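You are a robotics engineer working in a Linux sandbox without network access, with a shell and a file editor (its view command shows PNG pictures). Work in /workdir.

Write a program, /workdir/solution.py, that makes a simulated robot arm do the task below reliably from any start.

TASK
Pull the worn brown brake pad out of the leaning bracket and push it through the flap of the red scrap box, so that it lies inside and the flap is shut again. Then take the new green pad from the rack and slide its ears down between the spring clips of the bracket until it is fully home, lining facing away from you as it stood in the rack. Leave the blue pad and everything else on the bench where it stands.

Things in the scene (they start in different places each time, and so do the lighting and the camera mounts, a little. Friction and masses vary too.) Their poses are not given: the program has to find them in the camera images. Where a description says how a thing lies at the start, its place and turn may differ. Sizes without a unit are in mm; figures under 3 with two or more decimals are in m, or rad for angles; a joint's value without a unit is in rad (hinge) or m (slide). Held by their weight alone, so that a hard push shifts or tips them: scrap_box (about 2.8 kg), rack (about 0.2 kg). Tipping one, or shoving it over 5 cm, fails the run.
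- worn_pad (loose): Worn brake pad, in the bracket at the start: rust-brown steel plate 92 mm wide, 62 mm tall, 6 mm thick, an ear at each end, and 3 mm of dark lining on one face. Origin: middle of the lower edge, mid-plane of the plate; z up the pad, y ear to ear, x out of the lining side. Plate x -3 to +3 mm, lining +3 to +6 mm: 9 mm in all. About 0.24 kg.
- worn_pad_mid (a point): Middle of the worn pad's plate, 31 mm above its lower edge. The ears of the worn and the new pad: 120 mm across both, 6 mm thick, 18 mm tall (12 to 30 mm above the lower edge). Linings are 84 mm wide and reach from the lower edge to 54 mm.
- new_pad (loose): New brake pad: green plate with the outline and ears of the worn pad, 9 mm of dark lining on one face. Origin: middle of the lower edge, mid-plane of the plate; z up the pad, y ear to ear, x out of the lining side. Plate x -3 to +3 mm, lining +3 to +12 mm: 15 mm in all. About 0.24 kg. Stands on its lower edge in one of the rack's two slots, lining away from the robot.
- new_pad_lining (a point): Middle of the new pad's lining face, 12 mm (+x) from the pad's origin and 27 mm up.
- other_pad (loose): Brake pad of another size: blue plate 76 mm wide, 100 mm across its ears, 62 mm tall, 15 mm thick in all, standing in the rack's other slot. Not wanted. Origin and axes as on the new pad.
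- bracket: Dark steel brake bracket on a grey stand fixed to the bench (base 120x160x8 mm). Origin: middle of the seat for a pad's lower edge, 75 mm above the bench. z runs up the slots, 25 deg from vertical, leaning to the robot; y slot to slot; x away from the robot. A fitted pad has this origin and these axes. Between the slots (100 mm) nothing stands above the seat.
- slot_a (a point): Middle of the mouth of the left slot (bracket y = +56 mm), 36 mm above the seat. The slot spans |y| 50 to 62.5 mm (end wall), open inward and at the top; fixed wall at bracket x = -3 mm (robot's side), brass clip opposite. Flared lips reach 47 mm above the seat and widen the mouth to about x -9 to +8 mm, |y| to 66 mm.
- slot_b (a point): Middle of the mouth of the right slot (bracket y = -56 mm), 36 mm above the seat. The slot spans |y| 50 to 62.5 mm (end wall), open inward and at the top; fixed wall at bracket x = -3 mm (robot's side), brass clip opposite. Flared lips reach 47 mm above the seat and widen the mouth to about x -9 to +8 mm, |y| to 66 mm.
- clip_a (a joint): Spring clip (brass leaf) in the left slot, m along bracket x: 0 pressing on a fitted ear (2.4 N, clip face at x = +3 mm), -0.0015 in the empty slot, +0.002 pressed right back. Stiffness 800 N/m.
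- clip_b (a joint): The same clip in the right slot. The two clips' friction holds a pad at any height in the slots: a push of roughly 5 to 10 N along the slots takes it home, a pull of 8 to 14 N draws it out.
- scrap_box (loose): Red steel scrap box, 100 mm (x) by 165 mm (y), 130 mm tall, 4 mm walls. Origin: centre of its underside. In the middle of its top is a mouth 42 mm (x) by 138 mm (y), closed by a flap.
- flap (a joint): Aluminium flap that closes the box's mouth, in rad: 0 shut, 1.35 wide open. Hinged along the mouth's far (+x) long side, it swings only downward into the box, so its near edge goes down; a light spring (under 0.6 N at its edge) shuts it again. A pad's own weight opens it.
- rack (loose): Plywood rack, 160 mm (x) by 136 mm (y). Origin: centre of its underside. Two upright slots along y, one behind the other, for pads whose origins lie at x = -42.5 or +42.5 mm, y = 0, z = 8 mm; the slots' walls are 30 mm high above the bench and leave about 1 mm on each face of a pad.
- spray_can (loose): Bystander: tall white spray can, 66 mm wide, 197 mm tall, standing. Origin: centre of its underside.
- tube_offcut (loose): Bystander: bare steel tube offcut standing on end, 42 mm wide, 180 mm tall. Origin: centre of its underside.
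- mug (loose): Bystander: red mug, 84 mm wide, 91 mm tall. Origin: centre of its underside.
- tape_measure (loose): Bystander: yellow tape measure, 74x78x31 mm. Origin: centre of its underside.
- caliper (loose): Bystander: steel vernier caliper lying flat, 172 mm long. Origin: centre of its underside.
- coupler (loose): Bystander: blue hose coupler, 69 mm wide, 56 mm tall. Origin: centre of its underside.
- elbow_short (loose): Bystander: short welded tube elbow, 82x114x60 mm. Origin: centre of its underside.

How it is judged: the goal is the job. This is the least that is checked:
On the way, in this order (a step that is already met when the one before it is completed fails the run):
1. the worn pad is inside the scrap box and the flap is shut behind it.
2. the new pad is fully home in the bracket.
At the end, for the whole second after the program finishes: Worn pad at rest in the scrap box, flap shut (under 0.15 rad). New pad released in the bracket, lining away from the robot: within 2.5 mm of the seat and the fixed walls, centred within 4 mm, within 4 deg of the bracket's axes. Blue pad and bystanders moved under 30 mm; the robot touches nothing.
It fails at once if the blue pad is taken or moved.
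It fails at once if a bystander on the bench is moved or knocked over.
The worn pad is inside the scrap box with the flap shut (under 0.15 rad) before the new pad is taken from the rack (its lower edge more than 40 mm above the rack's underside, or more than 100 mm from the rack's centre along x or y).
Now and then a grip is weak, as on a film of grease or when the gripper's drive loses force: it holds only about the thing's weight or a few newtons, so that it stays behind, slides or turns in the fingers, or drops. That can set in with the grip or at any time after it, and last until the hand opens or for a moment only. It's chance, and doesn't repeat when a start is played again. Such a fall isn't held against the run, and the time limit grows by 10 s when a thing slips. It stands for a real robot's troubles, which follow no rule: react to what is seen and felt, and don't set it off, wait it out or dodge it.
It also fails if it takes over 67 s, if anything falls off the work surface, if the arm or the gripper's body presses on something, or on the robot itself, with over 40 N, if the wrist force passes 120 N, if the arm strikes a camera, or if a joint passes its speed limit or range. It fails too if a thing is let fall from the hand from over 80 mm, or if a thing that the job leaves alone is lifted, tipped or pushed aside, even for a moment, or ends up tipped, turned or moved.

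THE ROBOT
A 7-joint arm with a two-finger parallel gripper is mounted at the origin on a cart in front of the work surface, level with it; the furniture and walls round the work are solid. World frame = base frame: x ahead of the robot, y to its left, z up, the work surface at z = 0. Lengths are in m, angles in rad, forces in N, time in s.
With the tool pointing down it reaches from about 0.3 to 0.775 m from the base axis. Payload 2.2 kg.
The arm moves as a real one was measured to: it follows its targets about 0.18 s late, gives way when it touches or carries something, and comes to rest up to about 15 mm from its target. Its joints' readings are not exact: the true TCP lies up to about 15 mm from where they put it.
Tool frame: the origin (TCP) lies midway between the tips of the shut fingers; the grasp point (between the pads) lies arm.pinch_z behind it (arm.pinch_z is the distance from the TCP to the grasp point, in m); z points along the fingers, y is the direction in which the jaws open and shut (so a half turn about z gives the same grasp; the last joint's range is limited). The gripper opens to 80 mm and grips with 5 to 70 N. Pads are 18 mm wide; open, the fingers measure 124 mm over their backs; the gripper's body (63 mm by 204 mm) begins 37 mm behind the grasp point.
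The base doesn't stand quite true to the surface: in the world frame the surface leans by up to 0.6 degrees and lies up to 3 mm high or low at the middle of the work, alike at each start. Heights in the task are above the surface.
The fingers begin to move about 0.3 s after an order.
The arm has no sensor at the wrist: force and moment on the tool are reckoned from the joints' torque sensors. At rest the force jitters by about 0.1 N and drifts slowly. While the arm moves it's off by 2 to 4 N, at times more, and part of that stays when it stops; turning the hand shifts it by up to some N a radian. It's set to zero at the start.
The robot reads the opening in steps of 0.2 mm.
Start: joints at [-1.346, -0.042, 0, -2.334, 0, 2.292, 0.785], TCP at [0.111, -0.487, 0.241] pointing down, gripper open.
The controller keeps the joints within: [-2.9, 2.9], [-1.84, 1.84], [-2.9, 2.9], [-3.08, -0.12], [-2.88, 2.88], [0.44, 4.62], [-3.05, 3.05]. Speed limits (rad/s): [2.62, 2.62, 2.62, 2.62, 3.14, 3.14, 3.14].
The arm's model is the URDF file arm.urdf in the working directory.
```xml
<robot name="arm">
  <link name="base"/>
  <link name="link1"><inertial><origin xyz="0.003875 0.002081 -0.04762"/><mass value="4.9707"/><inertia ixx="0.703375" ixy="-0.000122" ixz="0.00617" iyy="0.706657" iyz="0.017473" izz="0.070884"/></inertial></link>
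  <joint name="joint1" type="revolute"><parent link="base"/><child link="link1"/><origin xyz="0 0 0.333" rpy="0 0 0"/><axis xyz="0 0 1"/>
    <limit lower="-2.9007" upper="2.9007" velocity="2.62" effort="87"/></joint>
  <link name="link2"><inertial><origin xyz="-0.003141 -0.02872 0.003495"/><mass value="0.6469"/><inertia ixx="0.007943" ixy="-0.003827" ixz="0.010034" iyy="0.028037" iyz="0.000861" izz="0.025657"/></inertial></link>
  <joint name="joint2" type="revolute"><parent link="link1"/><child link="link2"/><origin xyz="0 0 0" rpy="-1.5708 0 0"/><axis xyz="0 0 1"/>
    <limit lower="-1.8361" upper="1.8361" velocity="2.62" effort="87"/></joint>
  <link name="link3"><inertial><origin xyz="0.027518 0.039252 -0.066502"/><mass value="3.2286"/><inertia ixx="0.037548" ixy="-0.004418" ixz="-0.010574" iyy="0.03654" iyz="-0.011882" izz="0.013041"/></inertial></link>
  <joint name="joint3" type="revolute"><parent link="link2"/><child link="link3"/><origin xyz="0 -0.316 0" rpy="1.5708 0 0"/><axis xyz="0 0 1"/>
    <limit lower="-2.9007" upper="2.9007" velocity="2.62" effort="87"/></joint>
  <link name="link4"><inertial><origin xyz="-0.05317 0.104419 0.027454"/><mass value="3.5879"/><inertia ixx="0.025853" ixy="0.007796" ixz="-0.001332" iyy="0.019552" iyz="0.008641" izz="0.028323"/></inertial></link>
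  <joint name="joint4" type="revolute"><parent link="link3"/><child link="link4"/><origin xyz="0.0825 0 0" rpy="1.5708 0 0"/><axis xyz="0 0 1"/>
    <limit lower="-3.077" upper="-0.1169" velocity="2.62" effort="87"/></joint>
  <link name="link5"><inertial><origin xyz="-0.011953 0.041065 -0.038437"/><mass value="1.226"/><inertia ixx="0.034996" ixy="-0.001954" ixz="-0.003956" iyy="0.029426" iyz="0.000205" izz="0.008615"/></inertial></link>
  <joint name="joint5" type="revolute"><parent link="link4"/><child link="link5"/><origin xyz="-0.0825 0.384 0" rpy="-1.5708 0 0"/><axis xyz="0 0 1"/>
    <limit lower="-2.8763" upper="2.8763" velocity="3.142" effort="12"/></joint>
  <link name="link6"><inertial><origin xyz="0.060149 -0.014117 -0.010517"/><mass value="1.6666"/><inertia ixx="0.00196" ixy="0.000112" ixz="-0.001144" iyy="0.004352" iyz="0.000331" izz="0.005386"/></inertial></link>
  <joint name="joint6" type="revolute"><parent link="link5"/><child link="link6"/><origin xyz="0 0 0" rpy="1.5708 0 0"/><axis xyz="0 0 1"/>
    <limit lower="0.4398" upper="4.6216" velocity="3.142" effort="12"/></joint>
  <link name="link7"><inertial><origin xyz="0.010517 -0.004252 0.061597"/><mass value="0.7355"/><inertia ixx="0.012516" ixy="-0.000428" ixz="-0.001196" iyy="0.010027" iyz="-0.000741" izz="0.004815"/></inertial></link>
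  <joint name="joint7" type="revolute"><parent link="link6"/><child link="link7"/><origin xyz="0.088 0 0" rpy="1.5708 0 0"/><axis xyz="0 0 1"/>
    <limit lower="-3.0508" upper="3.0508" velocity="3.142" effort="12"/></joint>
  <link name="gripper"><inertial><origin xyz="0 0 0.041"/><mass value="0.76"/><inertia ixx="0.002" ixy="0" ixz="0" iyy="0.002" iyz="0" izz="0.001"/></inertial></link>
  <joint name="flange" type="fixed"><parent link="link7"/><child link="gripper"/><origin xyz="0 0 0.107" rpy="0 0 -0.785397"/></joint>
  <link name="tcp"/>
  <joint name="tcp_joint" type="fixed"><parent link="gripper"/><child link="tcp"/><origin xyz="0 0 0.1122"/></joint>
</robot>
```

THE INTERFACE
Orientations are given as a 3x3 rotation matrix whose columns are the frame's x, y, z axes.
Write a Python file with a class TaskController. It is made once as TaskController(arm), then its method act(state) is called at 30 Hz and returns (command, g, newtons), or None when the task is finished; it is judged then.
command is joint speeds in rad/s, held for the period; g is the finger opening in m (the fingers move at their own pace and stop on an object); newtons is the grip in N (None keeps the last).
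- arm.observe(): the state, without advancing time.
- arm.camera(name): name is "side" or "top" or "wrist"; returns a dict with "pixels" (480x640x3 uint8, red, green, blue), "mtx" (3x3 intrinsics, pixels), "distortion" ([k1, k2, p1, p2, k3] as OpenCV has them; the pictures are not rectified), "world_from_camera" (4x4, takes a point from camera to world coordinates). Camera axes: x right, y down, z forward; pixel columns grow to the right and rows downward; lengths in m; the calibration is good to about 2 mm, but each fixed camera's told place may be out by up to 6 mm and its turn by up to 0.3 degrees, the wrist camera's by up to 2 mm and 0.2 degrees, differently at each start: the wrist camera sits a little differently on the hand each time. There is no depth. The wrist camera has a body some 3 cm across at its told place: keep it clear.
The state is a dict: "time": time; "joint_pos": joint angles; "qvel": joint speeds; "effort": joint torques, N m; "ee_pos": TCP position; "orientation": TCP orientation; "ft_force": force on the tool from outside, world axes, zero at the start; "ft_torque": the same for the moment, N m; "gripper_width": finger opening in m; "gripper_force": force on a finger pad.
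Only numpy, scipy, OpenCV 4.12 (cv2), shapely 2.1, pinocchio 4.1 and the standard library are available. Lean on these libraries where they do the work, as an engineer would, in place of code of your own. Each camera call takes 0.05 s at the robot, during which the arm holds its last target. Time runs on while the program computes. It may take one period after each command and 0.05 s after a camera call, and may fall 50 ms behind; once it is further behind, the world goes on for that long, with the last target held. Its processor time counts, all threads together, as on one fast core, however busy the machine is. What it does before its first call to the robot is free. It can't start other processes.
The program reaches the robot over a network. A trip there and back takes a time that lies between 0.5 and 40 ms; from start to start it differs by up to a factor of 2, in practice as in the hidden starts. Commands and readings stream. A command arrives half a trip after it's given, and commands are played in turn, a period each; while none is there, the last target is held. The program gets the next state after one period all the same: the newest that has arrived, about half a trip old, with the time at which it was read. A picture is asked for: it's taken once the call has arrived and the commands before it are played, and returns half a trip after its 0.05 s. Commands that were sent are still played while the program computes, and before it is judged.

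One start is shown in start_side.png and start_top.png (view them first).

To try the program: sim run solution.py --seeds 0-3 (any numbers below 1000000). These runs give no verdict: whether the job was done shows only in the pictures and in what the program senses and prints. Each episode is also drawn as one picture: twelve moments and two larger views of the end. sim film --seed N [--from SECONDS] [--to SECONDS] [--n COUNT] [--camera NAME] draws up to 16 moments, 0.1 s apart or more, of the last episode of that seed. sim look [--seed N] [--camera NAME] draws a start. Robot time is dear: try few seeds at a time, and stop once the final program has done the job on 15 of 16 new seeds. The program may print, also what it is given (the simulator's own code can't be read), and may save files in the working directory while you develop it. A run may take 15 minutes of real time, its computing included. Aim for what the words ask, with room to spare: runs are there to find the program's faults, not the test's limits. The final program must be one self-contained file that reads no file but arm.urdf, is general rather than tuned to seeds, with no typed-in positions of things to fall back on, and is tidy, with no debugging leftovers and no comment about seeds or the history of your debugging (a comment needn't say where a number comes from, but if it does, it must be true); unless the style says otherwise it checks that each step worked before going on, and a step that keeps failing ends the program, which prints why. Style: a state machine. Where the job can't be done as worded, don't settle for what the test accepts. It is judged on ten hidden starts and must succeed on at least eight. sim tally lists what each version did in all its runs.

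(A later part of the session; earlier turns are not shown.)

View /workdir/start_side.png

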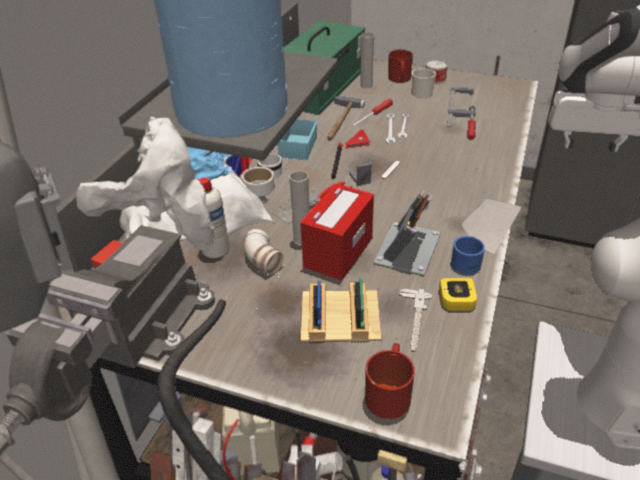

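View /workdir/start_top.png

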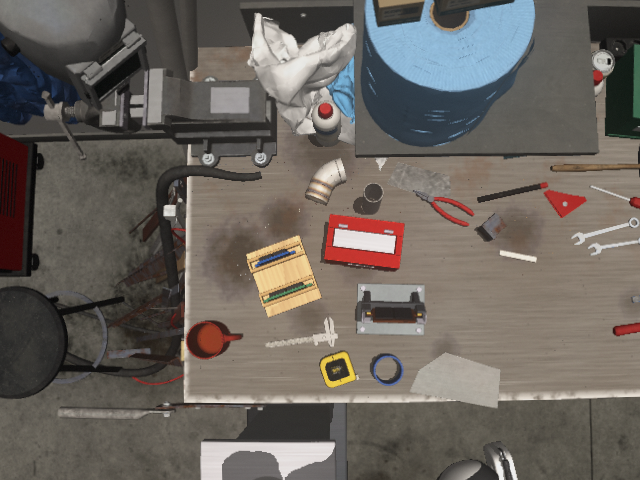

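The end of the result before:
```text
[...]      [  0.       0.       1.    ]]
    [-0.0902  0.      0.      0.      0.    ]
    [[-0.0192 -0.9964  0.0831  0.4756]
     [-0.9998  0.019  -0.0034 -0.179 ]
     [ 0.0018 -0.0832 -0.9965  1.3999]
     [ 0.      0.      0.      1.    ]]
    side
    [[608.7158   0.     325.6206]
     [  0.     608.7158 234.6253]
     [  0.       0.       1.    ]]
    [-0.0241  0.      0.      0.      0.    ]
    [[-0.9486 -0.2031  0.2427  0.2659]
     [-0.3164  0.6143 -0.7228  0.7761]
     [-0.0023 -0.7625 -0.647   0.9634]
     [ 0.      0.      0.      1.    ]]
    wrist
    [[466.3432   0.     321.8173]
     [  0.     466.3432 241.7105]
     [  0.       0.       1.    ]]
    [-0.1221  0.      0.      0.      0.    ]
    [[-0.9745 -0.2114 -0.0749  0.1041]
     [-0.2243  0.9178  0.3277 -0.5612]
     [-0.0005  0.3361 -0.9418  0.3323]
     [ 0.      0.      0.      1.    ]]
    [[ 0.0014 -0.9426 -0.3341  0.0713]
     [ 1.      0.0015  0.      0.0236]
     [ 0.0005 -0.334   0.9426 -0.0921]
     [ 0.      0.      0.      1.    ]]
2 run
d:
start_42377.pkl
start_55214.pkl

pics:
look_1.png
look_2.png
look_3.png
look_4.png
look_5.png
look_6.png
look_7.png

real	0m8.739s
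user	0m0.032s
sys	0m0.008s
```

```bash
cd /workdir; rm d/*; cat > p0.py <<'E'
import pickle, zlib
class TaskController:
    def __init__(s,arm):
        s.arm=arm
    def act(s,st):
        d={n:s.arm.camera(n) for n in('top','side')}
        k=zlib.crc32(d["top"]["pixels"].tobytes())
        pickle.dump(d,open(f'd/tmp_{k}.pkl','wb')); print('KEY',k)
E
sim run p0.py --seeds 0-23 > o.txt; python3 - <<'E'
import re,os,pickle,cv2,numpy as np
t=open('o.txt').read()
for s,k in re.findall(r'seed (\d+):.*?KEY (\d+)',t,re.S): os.rename(f'd/tmp_{k}.pkl',f'd/start_{s}.pkl')
ims=[]
for s in range(24):
    c=pickle.load(open(f'd/start_{s}.pkl','rb'))['top']
    X,Y=np.meshgrid(np.arange(.85,.2,-.002),np.arange(.36,-.56,-.002),indexing='ij')
    P=np.stack([X,Y,0*X+.03],-1).reshape(-1,3);T=np.linalg.inv(c['world_from_camera'])
    uv=cv2.projectPoints(P,cv2.Rodrigues(T[:3,:3])[0],T[:3,3],c['mtx'],np.array(c['distortion']))[0].reshape(*X.shape,2).astype('f')
    im=cv2.remap(c['pixels'][...,::-1],uv[...,0],uv[...,1],1).copy();cv2.putText(im,str(s),(5,20),0,.7,(0,255,255),2);ims.append(im)
cv2.imwrite('m.png',np.vstack([np.hstack(ims[i:i+4]) for i in range(0,24,4)]))
E
```

View /workdir/m.png

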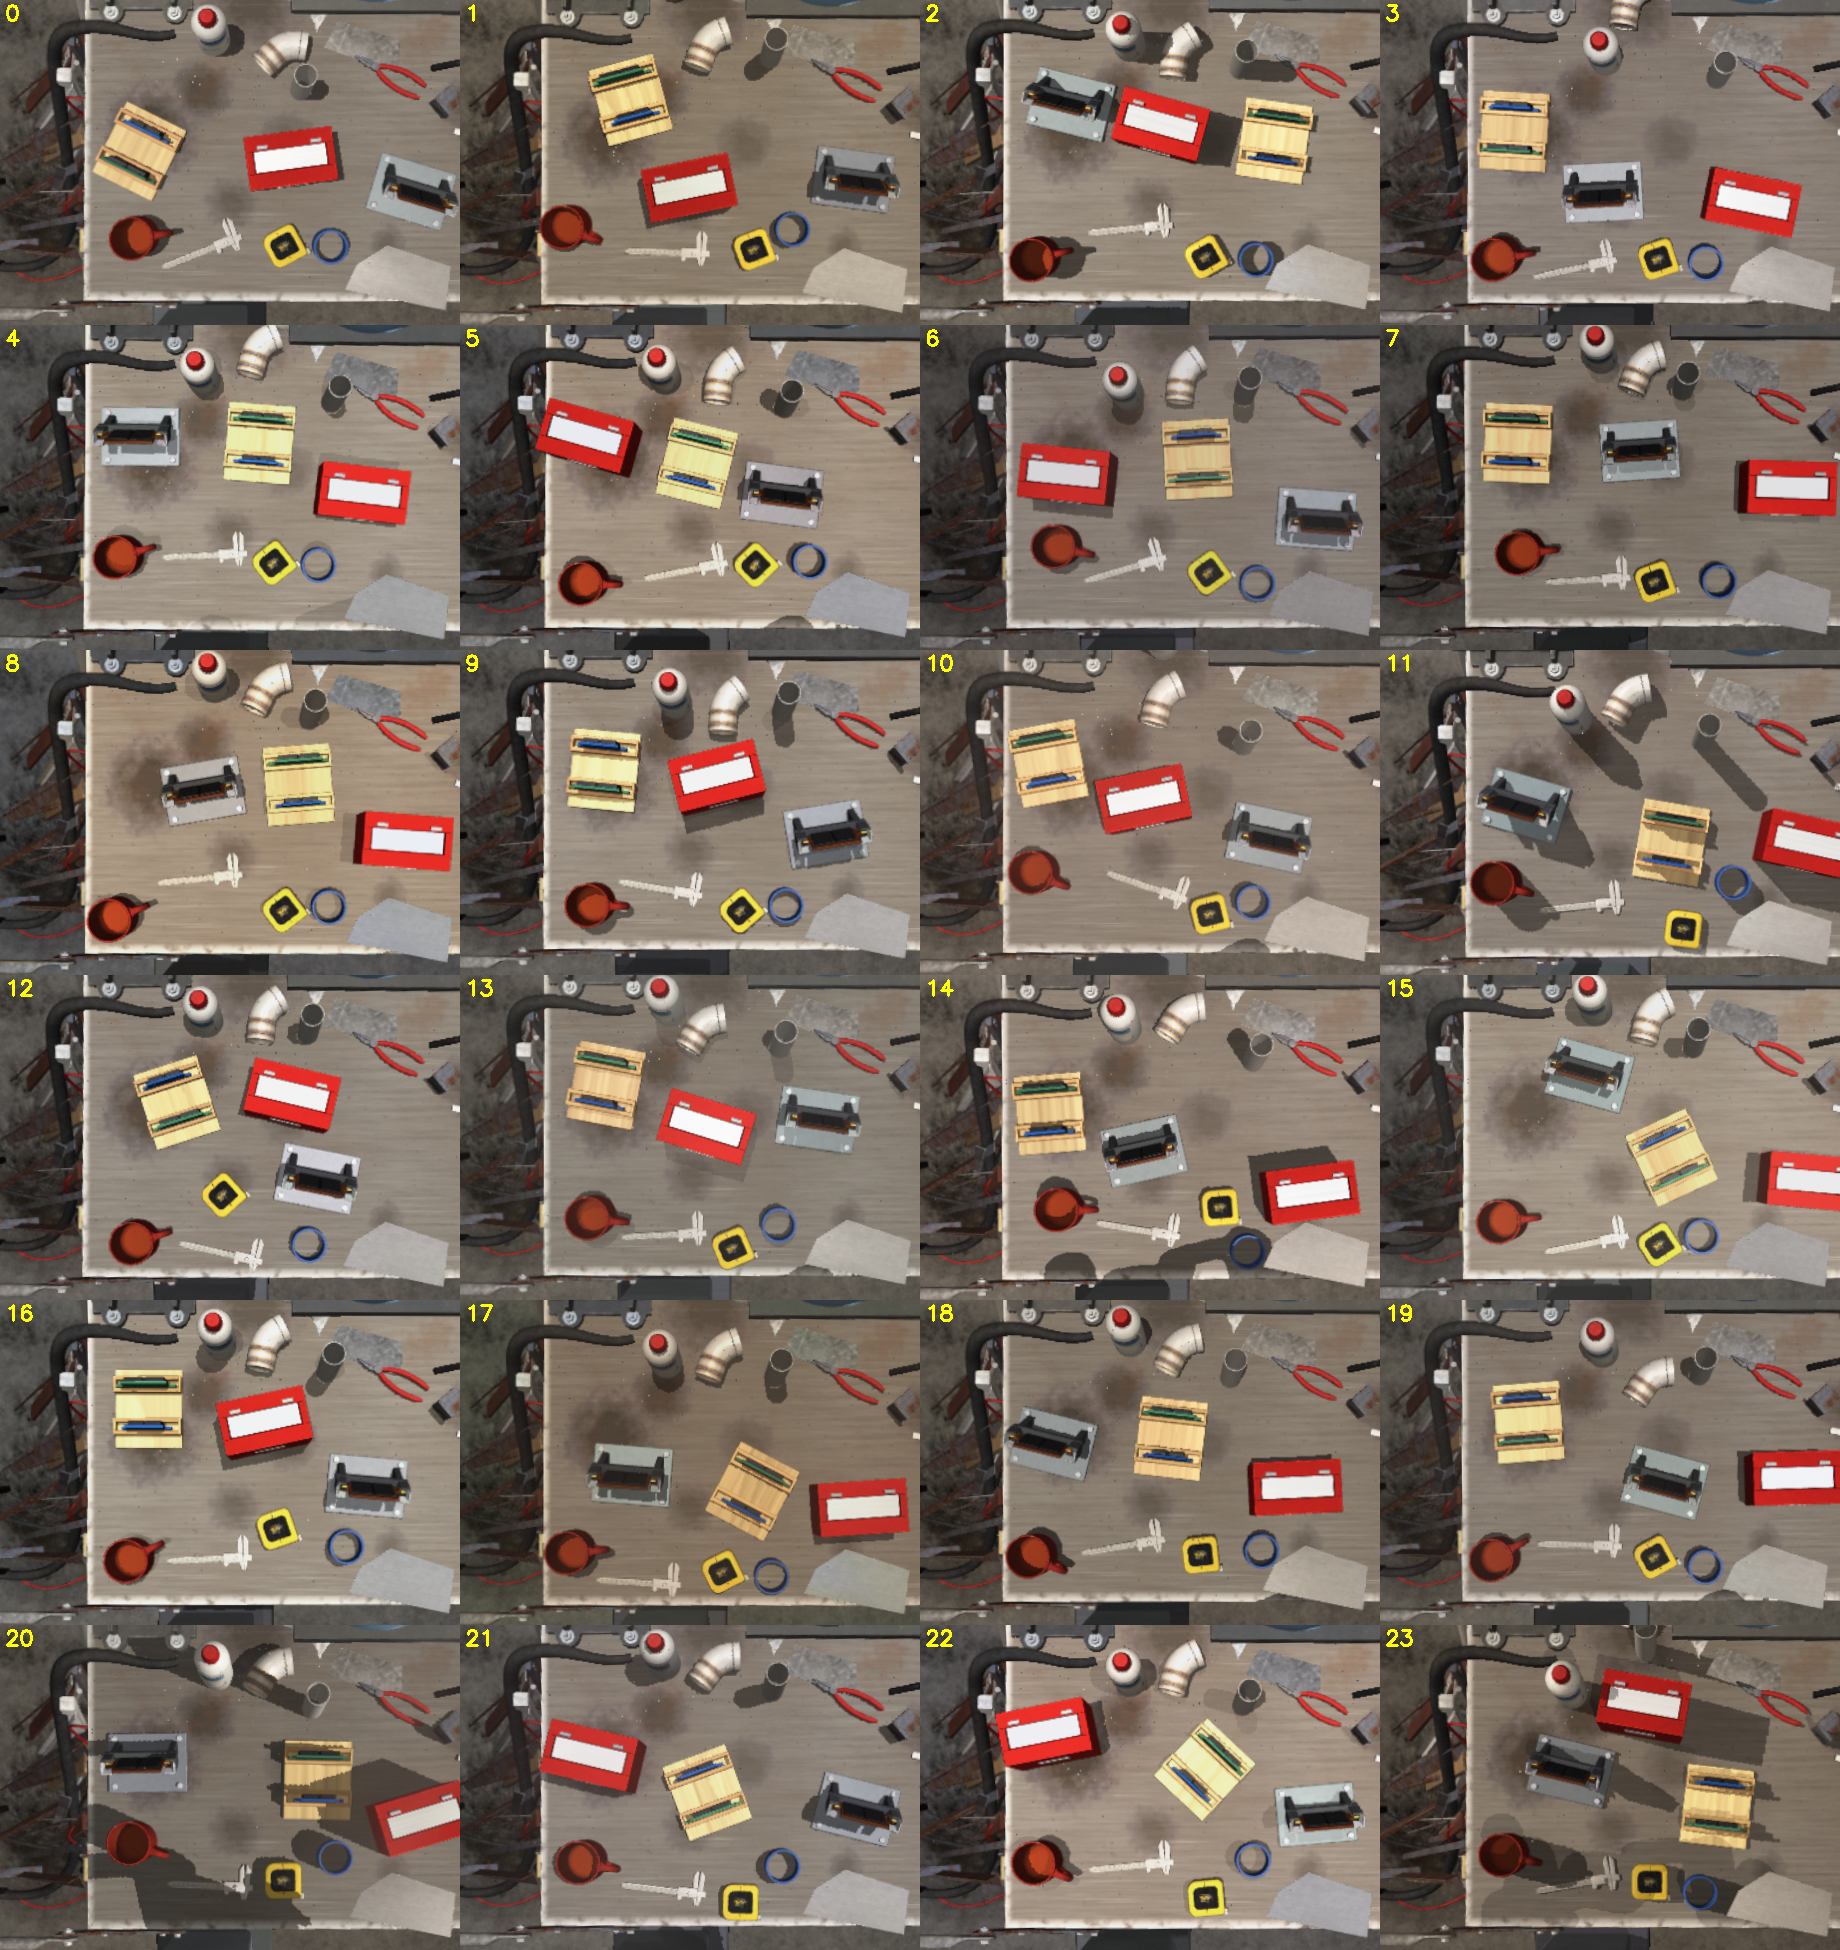

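```bash
cd /workdir; python3 - <<'E'
import pickle,cv2,numpy as np
# (seed, px,py in montage tile) of bracket and rack
L=[(0,415,195),(2,148,105),(20,145,137),(23,190,145),(17,170,175),(6,400,195)]
R=[(0,140,150),(2,355,140),(20,318,155),(23,338,180),(17,292,190),(6,277,135)]
rows=[]
for LL,z in((L,.1),(R,.05)):
  for cam in('top','side'):
    ims=[]
    for s,px,py in LL:
        d=pickle.load(open(f'd/start_{s}.pkl','rb'));c=d[cam]
        P=np.array([[.85-.002*py,.36-.002*px,z]]);T=np.linalg.inv(c['world_from_camera'])
        u,v=cv2.projectPoints(P,cv2.Rodrigues(T[:3,:3])[0],T[:3,3],c['mtx'],np.array(c['distortion']))[0].ravel().astype(int)
        ims.append(cv2.resize(c['pixels'][v-52:v+52,u-52:u+52,::-1],None,fx=3,fy=3,interpolation=cv2.INTER_CUBIC))
    rows.append(np.hstack(ims))
cv2.imwrite('m.png',np.vstack(rows))
E
```

View /workdir/m.png

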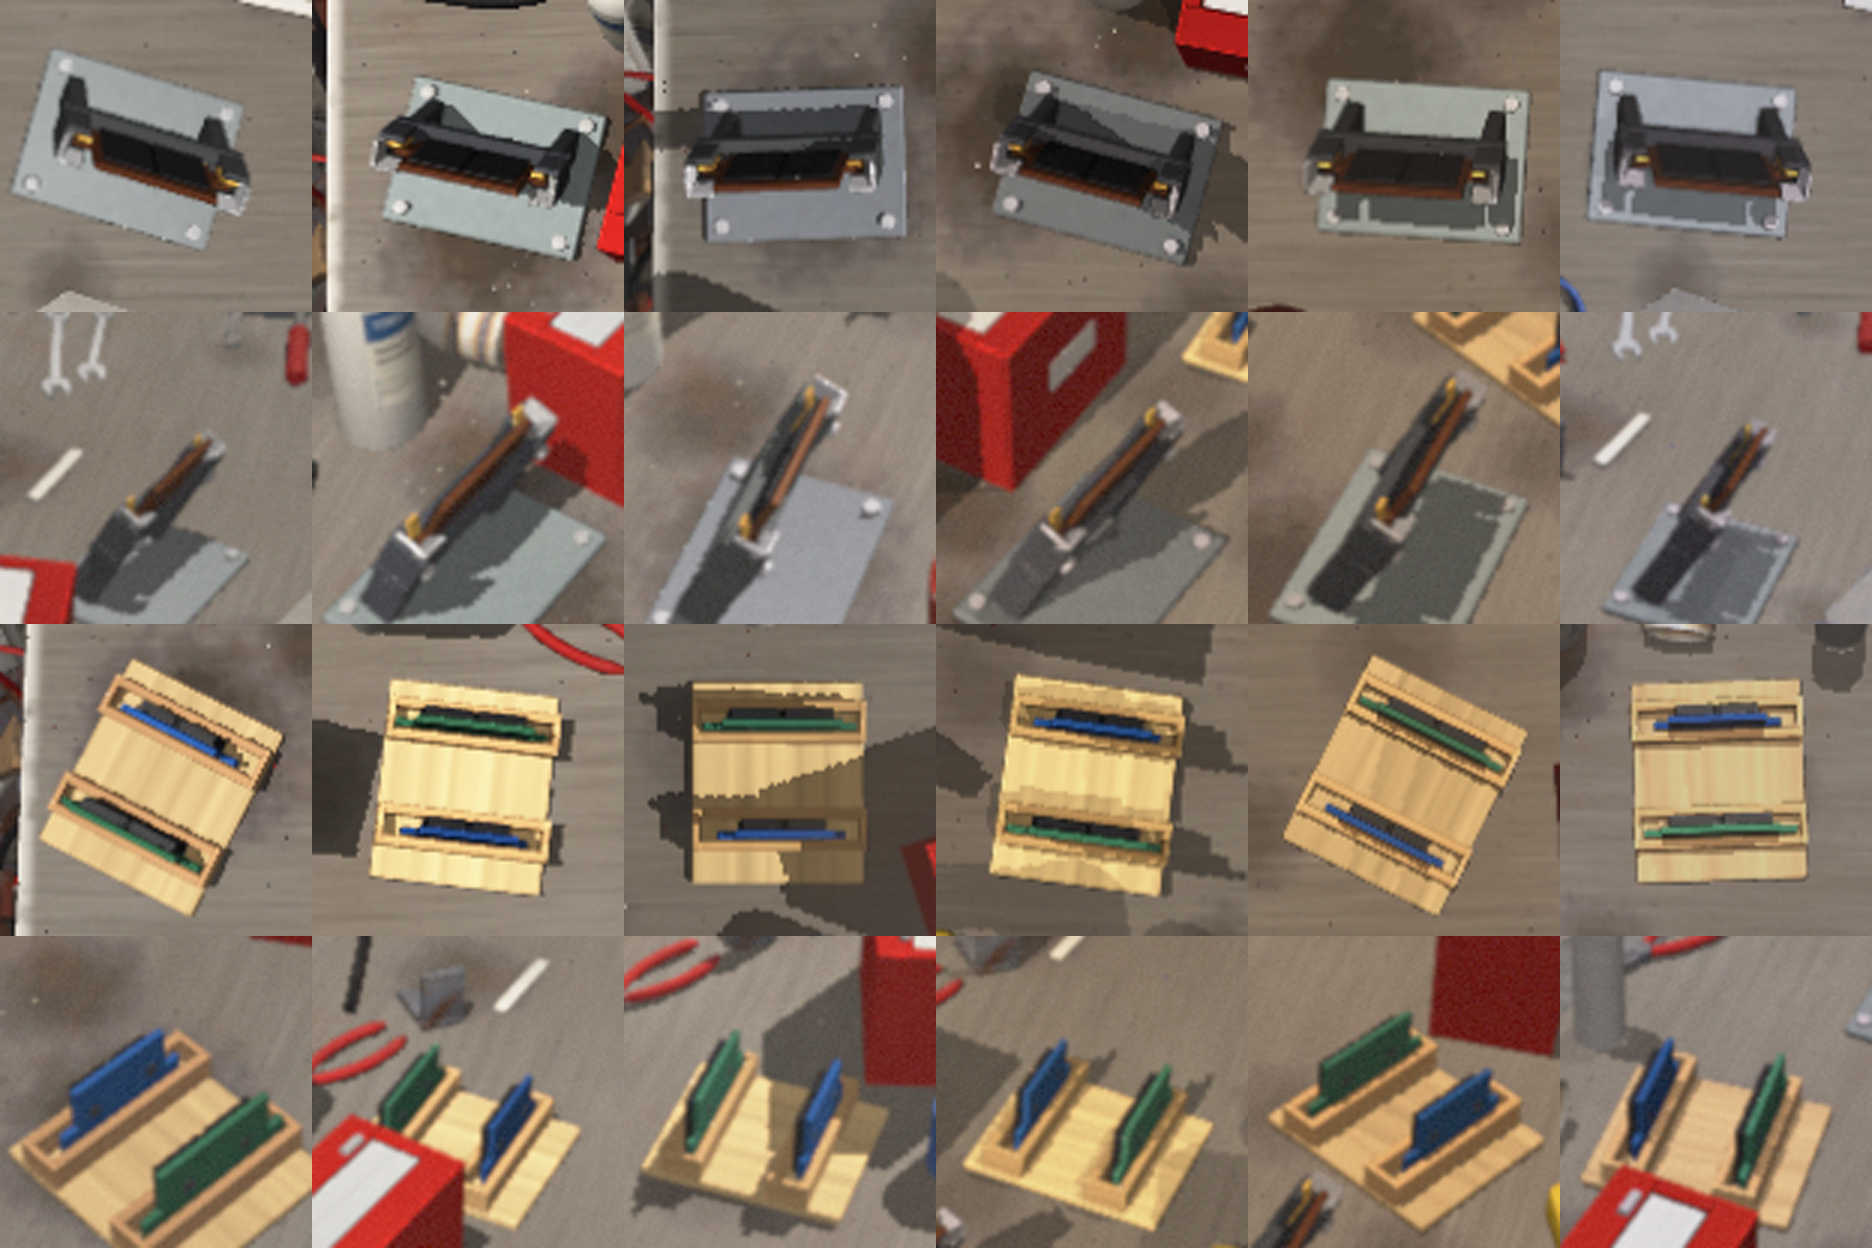

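```bash
cd /workdir; cat > core.py <<'E'
import cv2
import numpy as np
import pinocchio as pin
from scipy.spatial.transform import Rotation

cv2.setNumThreads(1)
DT = 1 / 30
LEAN = np.radians(25)

def rot(axis, a):
    return Rotation.from_euler(axis, a).as_matrix()

def pose(R=np.eye(3), p=(0, 0, 0)):
    T = np.eye(4); T[:3, :3] = R; T[:3, 3] = p
    return T

def shift(x=0., y=0., z=0.):
    return pose(p=(x, y, z))

inv = np.linalg.inv

def apply(T, P):
    return np.asarray(P) @ T[:3, :3].T + T[:3, 3]

class View:
    def __init__(self, shot):
        self.rgb = shot["pixels"]
        self.K = np.array(shot["mtx"]); self.k1 = shot["distortion"][0]
        self.dist = np.array(shot["distortion"], float)
        self.T = np.array(shot["world_from_camera"])
    def project(self, P):
        C = apply(inv(self.T), P)
        xy = C[..., :2] / np.maximum(C[..., 2:], 1e-3)
        r2 = np.minimum((xy ** 2).sum(-1, keepdims=True), 2.0)
        return xy * (1 + self.k1 * r2) * np.diag(self.K)[:2] + self.K[:2, 2]

CELL = 0.002
XS = np.arange(0.20, 0.86, CELL); YS = np.arange(-0.66, 0.40, CELL)

def plan_view(view, z):
    X, Y = np.meshgrid(XS, YS, indexing="ij")
    uv = view.project(np.stack([X, Y, np.full_like(X, z)], -1)).astype(np.float32)
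    return cv2.remap(view.rgb, uv[..., 0], uv[..., 1], cv2.INTER_LINEAR)

def ramp(v, lo, hi):
    return np.clip((v - lo) / (hi - lo), 0, 1)

def channels(rgb):
    r, g, b = cv2.split(rgb.astype(np.float32) + 4)
    return r, g, b

def green(rgb):
    r, g, b = channels(rgb)
    return ramp(g / r, 1.1, 1.5) * ramp(g / b, 1.0, 1.2)
def brown(rgb):
    r, g, b = channels(rgb)
    return ramp(r / g, 1.25, 1.6) * ramp(r / g, 2.8, 2.3) * ramp(g / b, 1.05, 1.25)
def red(rgb):
    r, g, b = channels(rgb)
    return ramp(r / g, 2.2, 3) * ramp(g / b, 1.6, 1.3)
def wood(rgb):
    r, g, b = channels(rgb)
    return ramp(g / b, 1.2, 1.4) * ramp(r / g, 1.6, 1.4) * ramp(r / g, .9, 1.)
def dark(rgb):
    return ramp(rgb.max(-1).astype(np.float32), 85, 55)
def pale(rgb):
    r, g, b = channels(rgb)
    return ramp(r / g, 1.5, 1.2) * ramp(g, 60, 100)

def match(layers, yaws, half=48):
    """layers: (map, [(weight, cx, cy, sx, sy)])"""
    best = (-9, None)
    gx, gy = np.meshgrid(*[np.arange(-half, half + 1) * CELL] * 2, indexing="ij")
    def scan(yaws, box):
        best = (-9,)
        for a in yaws:
            u, v = gx * np.cos(a) + gy * np.sin(a), gy * np.cos(a) - gx * np.sin(a)
            s = 0
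            for m, bars in layers:
                k = 0
                for w, cx, cy, sx, sy in bars:
                    b = ramp(sx / 2 - abs(u - cx), -CELL/2, CELL/2) * ramp(sy / 2 - abs(v - cy), -CELL/2, CELL/2)
                    k = k + w * b / b.sum()
                s = s + cv2.filter2D(m[box], -1, k.astype(np.float32), borderType=cv2.BORDER_CONSTANT)
            i, j = np.unravel_index(s.argmax(), s.shape)
            best = max(best, (float(s[i, j]), i + box[0].start, j + box[1].start, a))
        return best
    _, i, j, a = scan(yaws, np.s_[0:, 0:])
    m = half + 12
    s, i, j, a = scan(a + np.radians(np.arange(-6, 6.1, 1.5)), np.s_[max(i - m, 0):i + m, max(j - m, 0):j + m])
    return s, XS[i], YS[j], a

YAWS = np.radians(np.arange(-48, 49, 8))
def find_box(v):
    im = plan_view(v, .13)
    return match([(red(im), [(.3, .037, 0, .02, .16), (.3, -.037, 0, .02, .16), (.2, 0, .076, .09, .01), (.2, 0, -.076, .09, .01), (-.5, 0, 0, .042, .138)]),
                  (pale(im), [(.5, 0, 0, .042, .138)])], YAWS)
def find_green(v):
    im = plan_view(v, .06)
    return match([(green(im), [(1, 0, 0, .007, .1), (-.5, .016, 0, .01, .1), (-.5, -.016, 0, .01, .1)]),
                  (wood(im), [(.15, .025, 0, .012, .1), (.15, -.02, 0, .012, .1)])], YAWS,36)
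def find_worn(v):
    im = plan_view(v, .075 + .062 * np.cos(LEAN))
    return match([(brown(im), [(1, 0, 0, .008, .092), (-.5, .018, 0, .012, .092), (-.5, -.014, 0, .012, .092)]),
                  (dark(im), [(.5, .018, 0, .016, .084)])], YAWS,36)
E
cat > t1.py <<'E'
from core import *
import pickle,time
ims=[]
for s in range(24):
    v=View(pickle.load(open(f'd/start_{s}.pkl','rb'))['top']);t=time.process_time()
    r=[find_box(v),find_green(v),find_worn(v)];print(s,np.round(r,3).tolist(),round(time.process_time()-t,2))
    im=v.rgb[...,::-1].copy()
    for (sc,x,y,a),z,w in zip(r,(.13,.06,.131),(.069,.05,.046)):
        uv=v.project(apply(pose(rot('z',a),(x,y,z)),[[0,-w,0],[0,w,0]]))
        cv2.line(im,*[tuple((p*16).astype(int).tolist()) for p in uv],(255,0,255),1,cv2.LINE_AA,4)
    ims.append(im[150:380,150:550])
cv2.imwrite('m.png',np.vstack([np.hstack(ims[i:i+4]) for i in range(0,24,4)]))
E
OMP_NUM_THREADS=1 python3 t1.py
```

View /workdir/m.png

```text
0 [[1.419, 0.53, -0.216, 0.14], [1.023, 0.512, 0.104, -0.445], [1.233, 0.446, -0.46, -0.305]] 0.84
1 [[1.413, 0.476, -0.104, 0.192], [1.221, 0.694, 0.03, 0.227], [1.348, 0.47, -0.426, -0.14]] 0.81
2 [[1.422, 0.594, -0.126, -0.279], [1.193, 0.614, -0.346, -0.113], [1.216, 0.622, 0.066, -0.253]] 0.8
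3 [[1.432, 0.448, -0.372, -0.192], [1.136, 0.548, 0.094, -0.052], [1.208, 0.444, -0.084, 0.052]] 0.82
4 [[1.412, 0.514, -0.354, -0.113], [1.188, 0.658, -0.16, -0.061], [1.175, 0.608, 0.084, -0.026]] 0.83
5 [[1.422, 0.618, 0.09, -0.279], [1.218, 0.618, -0.12, -0.253], [1.262, 0.49, -0.282, -0.14]] 0.86
6 [[1.423, 0.548, 0.054, -0.113], [1.019, 0.542, -0.19, 0.079], [1.001, 0.44, -0.432, -0.061]] 0.81
7 [[1.422, 0.522, -0.442, -0.026], [1.22, 0.658, 0.078, -0.079], [1.319, 0.578, -0.16, 0.061]] 0.81
8 [[1.426, 0.468, -0.434, -0.087], [1.229, 0.626, -0.232, 0.087], [1.323, 0.548, -0.048, 0.166]] 0.8
9 [[1.415, 0.59, -0.154, 0.253], [1.188, 0.572, 0.084, -0.087], [1.296, 0.46, -0.376, 0.166]] 0.78
10 [[1.42, 0.548, -0.092, 0.192], [0.995, 0.67, 0.114, 0.192], [1.087, 0.454, -0.334, -0.201]] 0.79
11 [[1.425, 0.464, -0.478, -0.227], [1.21, 0.508, -0.232, -0.166], [1.294, 0.52, 0.08, -0.305]] 0.81
12 [[1.405, 0.604, -0.222, -0.227], [1.23, 0.558, -0.004, 0.305], [1.218, 0.422, -0.27, -0.218]] 0.86
13 [[1.43, 0.544, -0.136, -0.305], [1.085, 0.676, 0.068, -0.166], [0.973, 0.54, -0.352, -0.166]] 0.83
14 [[1.428, 0.418, -0.406, 0.14], [1.233, 0.618, 0.106, 0.061], [1.194, 0.478, -0.092, 0.227]] 0.77
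15 [[1.422, 0.44, -0.482, -0.087], [0.993, 0.446, -0.236, 0.445], [0.998, 0.63, -0.052, -0.279]] 0.77
16 [[1.414, 0.6, -0.168, 0.201], [1.194, 0.678, 0.064, -0.026], [1.288, 0.456, -0.374, -0.087]] 0.8
17 [[1.419, 0.438, -0.426, 0.052], [0.943, 0.51, -0.238, -0.471], [1.252, 0.478, 0.022, -0.087]] 0.84
18 [[1.421, 0.474, -0.378, 0.052], [1.242, 0.618, -0.14, -0.113], [1.208, 0.544, 0.104, -0.253]] 0.84
19 [[1.424, 0.494, -0.454, 0.0], [1.053, 0.568, 0.056, 0.061], [1.099, 0.464, -0.204, -0.253]] 0.81
20 [[1.42, 0.466, -0.466, 0.305], [1.213, 0.584, -0.28, -0.026], [1.205, 0.554, 0.068, 0.026]] 0.8
21 [[1.438, 0.584, 0.082, -0.227], [0.979, 0.478, -0.15, 0.34], [1.306, 0.46, -0.43, -0.253]] 0.79
22 [[1.422, 0.628, 0.092, 0.192], [1.13, 0.588, -0.244, -0.777], [1.244, 0.448, -0.436, 0.087]] 0.81
23 [[1.414, 0.68, -0.168, -0.166], [1.15, 0.448, -0.304, -0.113], [1.283, 0.538, -0.014, -0.227]] 0.83
```

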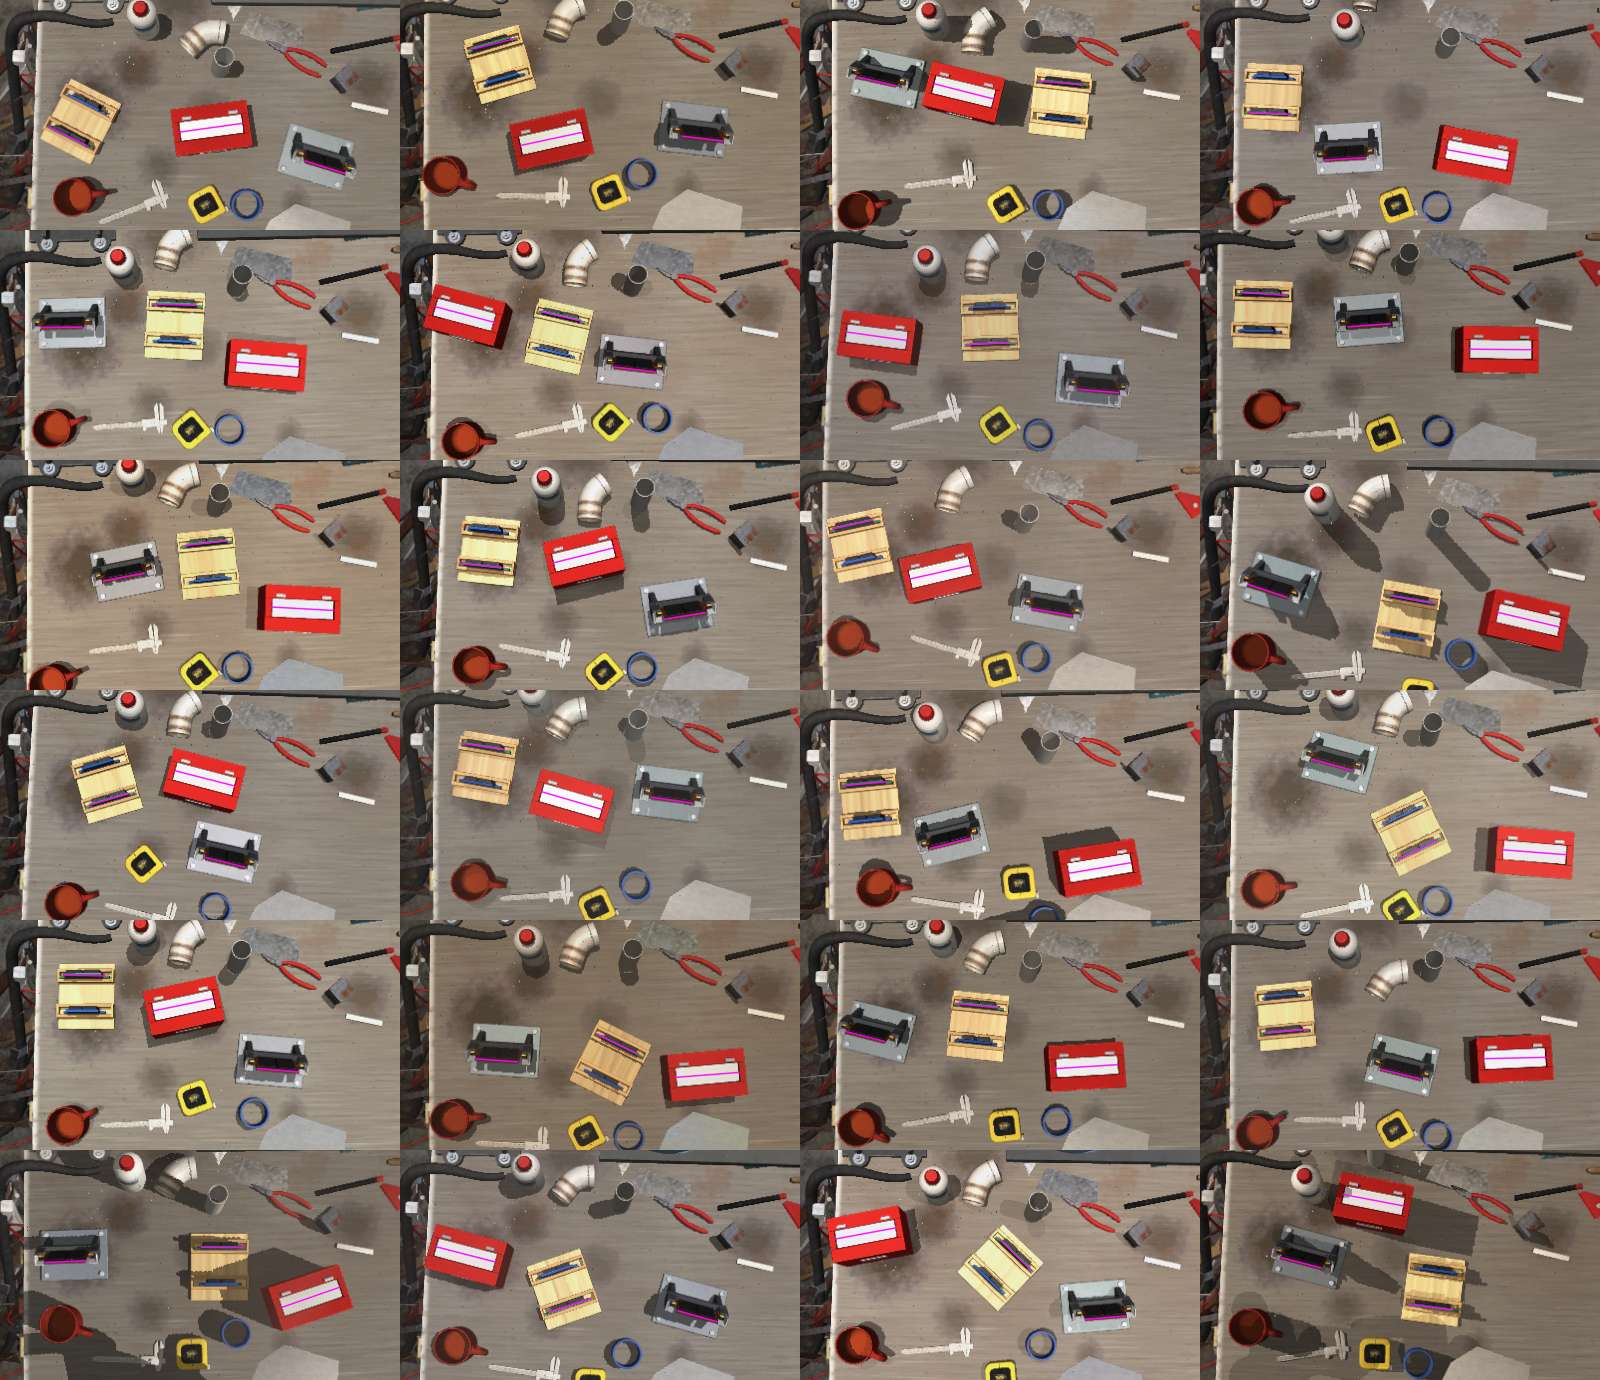

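```bash
cd /workdir; cat > mot.py <<'E'
class Kin:
    def __init__(self):
        self.model = pin.buildModelFromUrdf("arm.urdf"); self.data = self.model.createData()
        self.tcp = self.model.getFrameId("tcp")
        self.lo = self.model.lowerPositionLimit + .08; self.hi = self.model.upperPositionLimit - .08
    def fk(self, q):
        pin.framesForwardKinematics(self.model, self.data, q)
        return self.data.oMf[self.tcp].homogeneous.copy()
    def jac(self, q):
        return pin.computeFrameJacobian(self.model, self.data, q, self.tcp, pin.LOCAL_WORLD_ALIGNED)
    def ik(self, T, q, n=6):
        q = q.copy()
        for _ in range(n):
            F = self.fk(q)
            e = np.r_[T[:3, 3] - F[:3, 3], pin.log3(T[:3, :3] @ F[:3, :3].T)]
            if abs(e).max() < 2e-5: break
            J = self.jac(q); W = np.array([1, 1, .05, 1, 1, 1, 1])
            q = np.clip(q + W * (J.T @ np.linalg.solve((J * W) @ J.T + 1e-5 * np.eye(6), e)), self.lo, self.hi)
        return q
E
cat core.py mot.py > p1.py; cat >> p1.py <<'E'
import pickle,zlib
def hand(side):
    return np.array([[0,side,0],[side,0,0],[0,0,-1.]]).T
class TaskController:
    def __init__(s,arm):
        s.arm=arm;s.k=Kin();s.g=.05;s.gen=s.run();s.log=[];s.shots={}
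    def act(s,st):
        s.st=st
        v=next(s.gen,None)
        if v is None:
            pickle.dump((s.log,s.shots),open(f'd/p1_{s.key}.pkl','wb'));print(s.key);return None
        s.q=s.q+v*DT;s.log.append(dict(st,qc=s.q.copy()))
        return v,s.g,40
    def move(s,T,dur,wait=.8):
        A=s.k.fk(s.q);w=pin.log3(T[:3,:3]@A[:3,:3].T);n=int(dur/DT)
        for i in range(1,n+1):
            t=i/n;u=t**3*(10-15*t+6*t*t)
            q=s.k.ik(pose(pin.exp3(w*u)@A[:3,:3],A[:3,3]+u*(T[:3,3]-A[:3,3])),s.q)
            yield np.clip((q-s.q)/DT,-2,2)
        for i in range(int(wait/DT)): yield np.zeros(7)
    def shot(s,n):
        s.shots[n]=dict(s.arm.camera('wrist'),st=s.st)
        print(n,np.round((s.st['ee_pos']-s.k.fk(s.q)[:3,3])*1e3,1),np.round(s.st['joint_pos']-s.q,4),np.round(s.st['ft_force'],1))
    def run(s):
        s.q=np.array(s.st['joint_pos']);v=View(s.arm.camera('top'))
        b,g,w=find_box(v),find_green(v),find_worn(v);s.key=int(b[1]*1000)
        B=pose(rot('z',w[3])@rot('y',-LEAN),(w[1],w[2],.131))@shift(z=-.062)
        G=pose(rot('z',g[3]),(g[1],g[2],.008));X=pose(rot('z',b[3]),(b[1],b[2],.13))
        s.shots['B']=B;s.shots['G']=G;s.shots['X']=X
        yield from s.move(pose(rot('z',-1.2)@hand(1),(.4,-.35,.3)),1.5,0)
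        yield from s.move(B@pose(hand(1),(0,0,.18)),2);s.shot('b0')
        yield from s.move(B@pose(hand(1),(0,0,.12)),.8);s.shot('b1')
        yield from s.move(B@pose(hand(1),(0,0,.085)),.8);s.shot('b2')
        yield from s.move(B@pose(hand(1),(-.04,0,.12)),.8);s.shot('b3')
        yield from s.move(X@pose(hand(1),(0,0,.12)),1.6);s.shot('x0')
        yield from s.move(G@pose(hand(1),(0,0,.24)),1.6,0)
        yield from s.move(G@pose(hand(1),(0,0,.14)),.8);s.shot('g0')
        yield from s.move(G@pose(hand(1),(0,0,.09)),.8);s.shot('g1')
        s.g=0
        for i in range(30): yield np.zeros(7)
        s.shot('g2')
E
sim run p1.py --seeds 20; sim run p1.py --seeds 0; ls d | grep p1
```

```text
seed 20: ran (19.84 s, 0.77 s of it while the program computed)
  peaks (forces smoothed over 0.04 s; joint_speed as a share of its limit): {'wrist_N': 17.93, 'joint_speed': 0.66}
  printed:
    b0 [-7.7 -0.2 -2. ] [ 0.0004 -0.0162  0.0035 -0.0183  0.0164 -0.0098  0.0155] [ 0.1 -6.3  1.1]
    b1 [-6.4  1.8 -2.5] [ 0.0067 -0.0091  0.0029 -0.015   0.0332 -0.0075 -0.0325] [ 0.1 -5.7  1. ]
    b2 [-6.7  1.5 -1.2] [ 0.0068 -0.0129  0.0033 -0.0173  0.034  -0.0118 -0.0328] [ 0.3 -5.1  0.5]
    b3 [ 3.8  3.1 -5.2] [ 0.0082  0.0223  0.0041  0.0185  0.0259 -0.013  -0.0272] [ 1.5 -5.6  0.7]
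    x0 [-1.7  4.9 -4.4] [ 0.0004 -0.0135 -0.0008 -0.0341  0.018   0.0274  0.0147] [ 0.3 -6.3 -0. ]
    g0 [-0.8  3.6 -6.9] [ 0.0011  0.0122 -0.0002  0.0037  0.0234 -0.0069 -0.0276] [ 0.7 -6.1  0.9]
    g1 [11.3 -2.5 37.4] [ 0.0012 -0.0562 -0.0001  0.0046  0.0256 -0.0137 -0.029 ] [-2.  -5.7 17.6]
    g2 [11.3 -2.5 37.4] [ 0.0012 -0.0562 -0.0001  0.0046  0.0256 -0.0137 -0.029 ] [-1.9 -5.7 17.6]
    466
seed 20 drawn, picture: /workdir/pics/film_27_20.png
1 run
seed 0: ran (19.81 s, 0.72 s of it while the program computed)
  peaks (forces smoothed over 0.04 s; joint_speed as a share of its limit): {'wrist_N': 1.35, 'joint_speed': 0.46}
  printed:
    b0 [-3.7  8.9 -2. ] [ 0.0065 -0.0173 -0.0026 -0.0228 -0.0213 -0.0093  0.0353] [-3.4 -7.  -1.8]
    b1 [-5.1  5.7 -2.8] [-0.0008 -0.0107 -0.0011 -0.0184 -0.0239 -0.0092  0.0335] [-3.3 -6.4 -1.8]
    b2 [-5.6  6.  -1.7] [-0.0015 -0.0138 -0.0018 -0.0205 -0.0247 -0.0127  0.0339] [-3.  -6.2 -1.3]
    b3 [ 3.8 -1.3 -5.5] [ 0.0045  0.0207 -0.0032  0.0167 -0.0206 -0.0056  0.0342] [-3.7 -8.4 -1.4]
    x0 [-3.6  5.2 -3.3] [-0.0002 -0.0157  0.001  -0.0331  0.0251  0.0282 -0.0252] [-1.7 -7.9 -0.9]
    g0 [-2.8  2.4 -5.6] [-0.0002  0.0114  0.0025  0.0018  0.0263 -0.0045 -0.0315] [-5.1 -7.2  0.5]
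    g1 [-3.5  2.9 -2.5] [ 0.0014  0.003   0.0032 -0.0007  0.028  -0.0082 -0.0318] [-4.6 -6.6 -0.6]
    g2 [-3.5  2.9 -2.5] [ 0.0014  0.003   0.0032 -0.0007  0.0281 -0.0082 -0.0319] [-4.6 -6.7 -0.9]
    530
seed 0 drawn, picture: /workdir/pics/film_28_0.png
1 run
p1_466.pkl
p1_530.pkl
```

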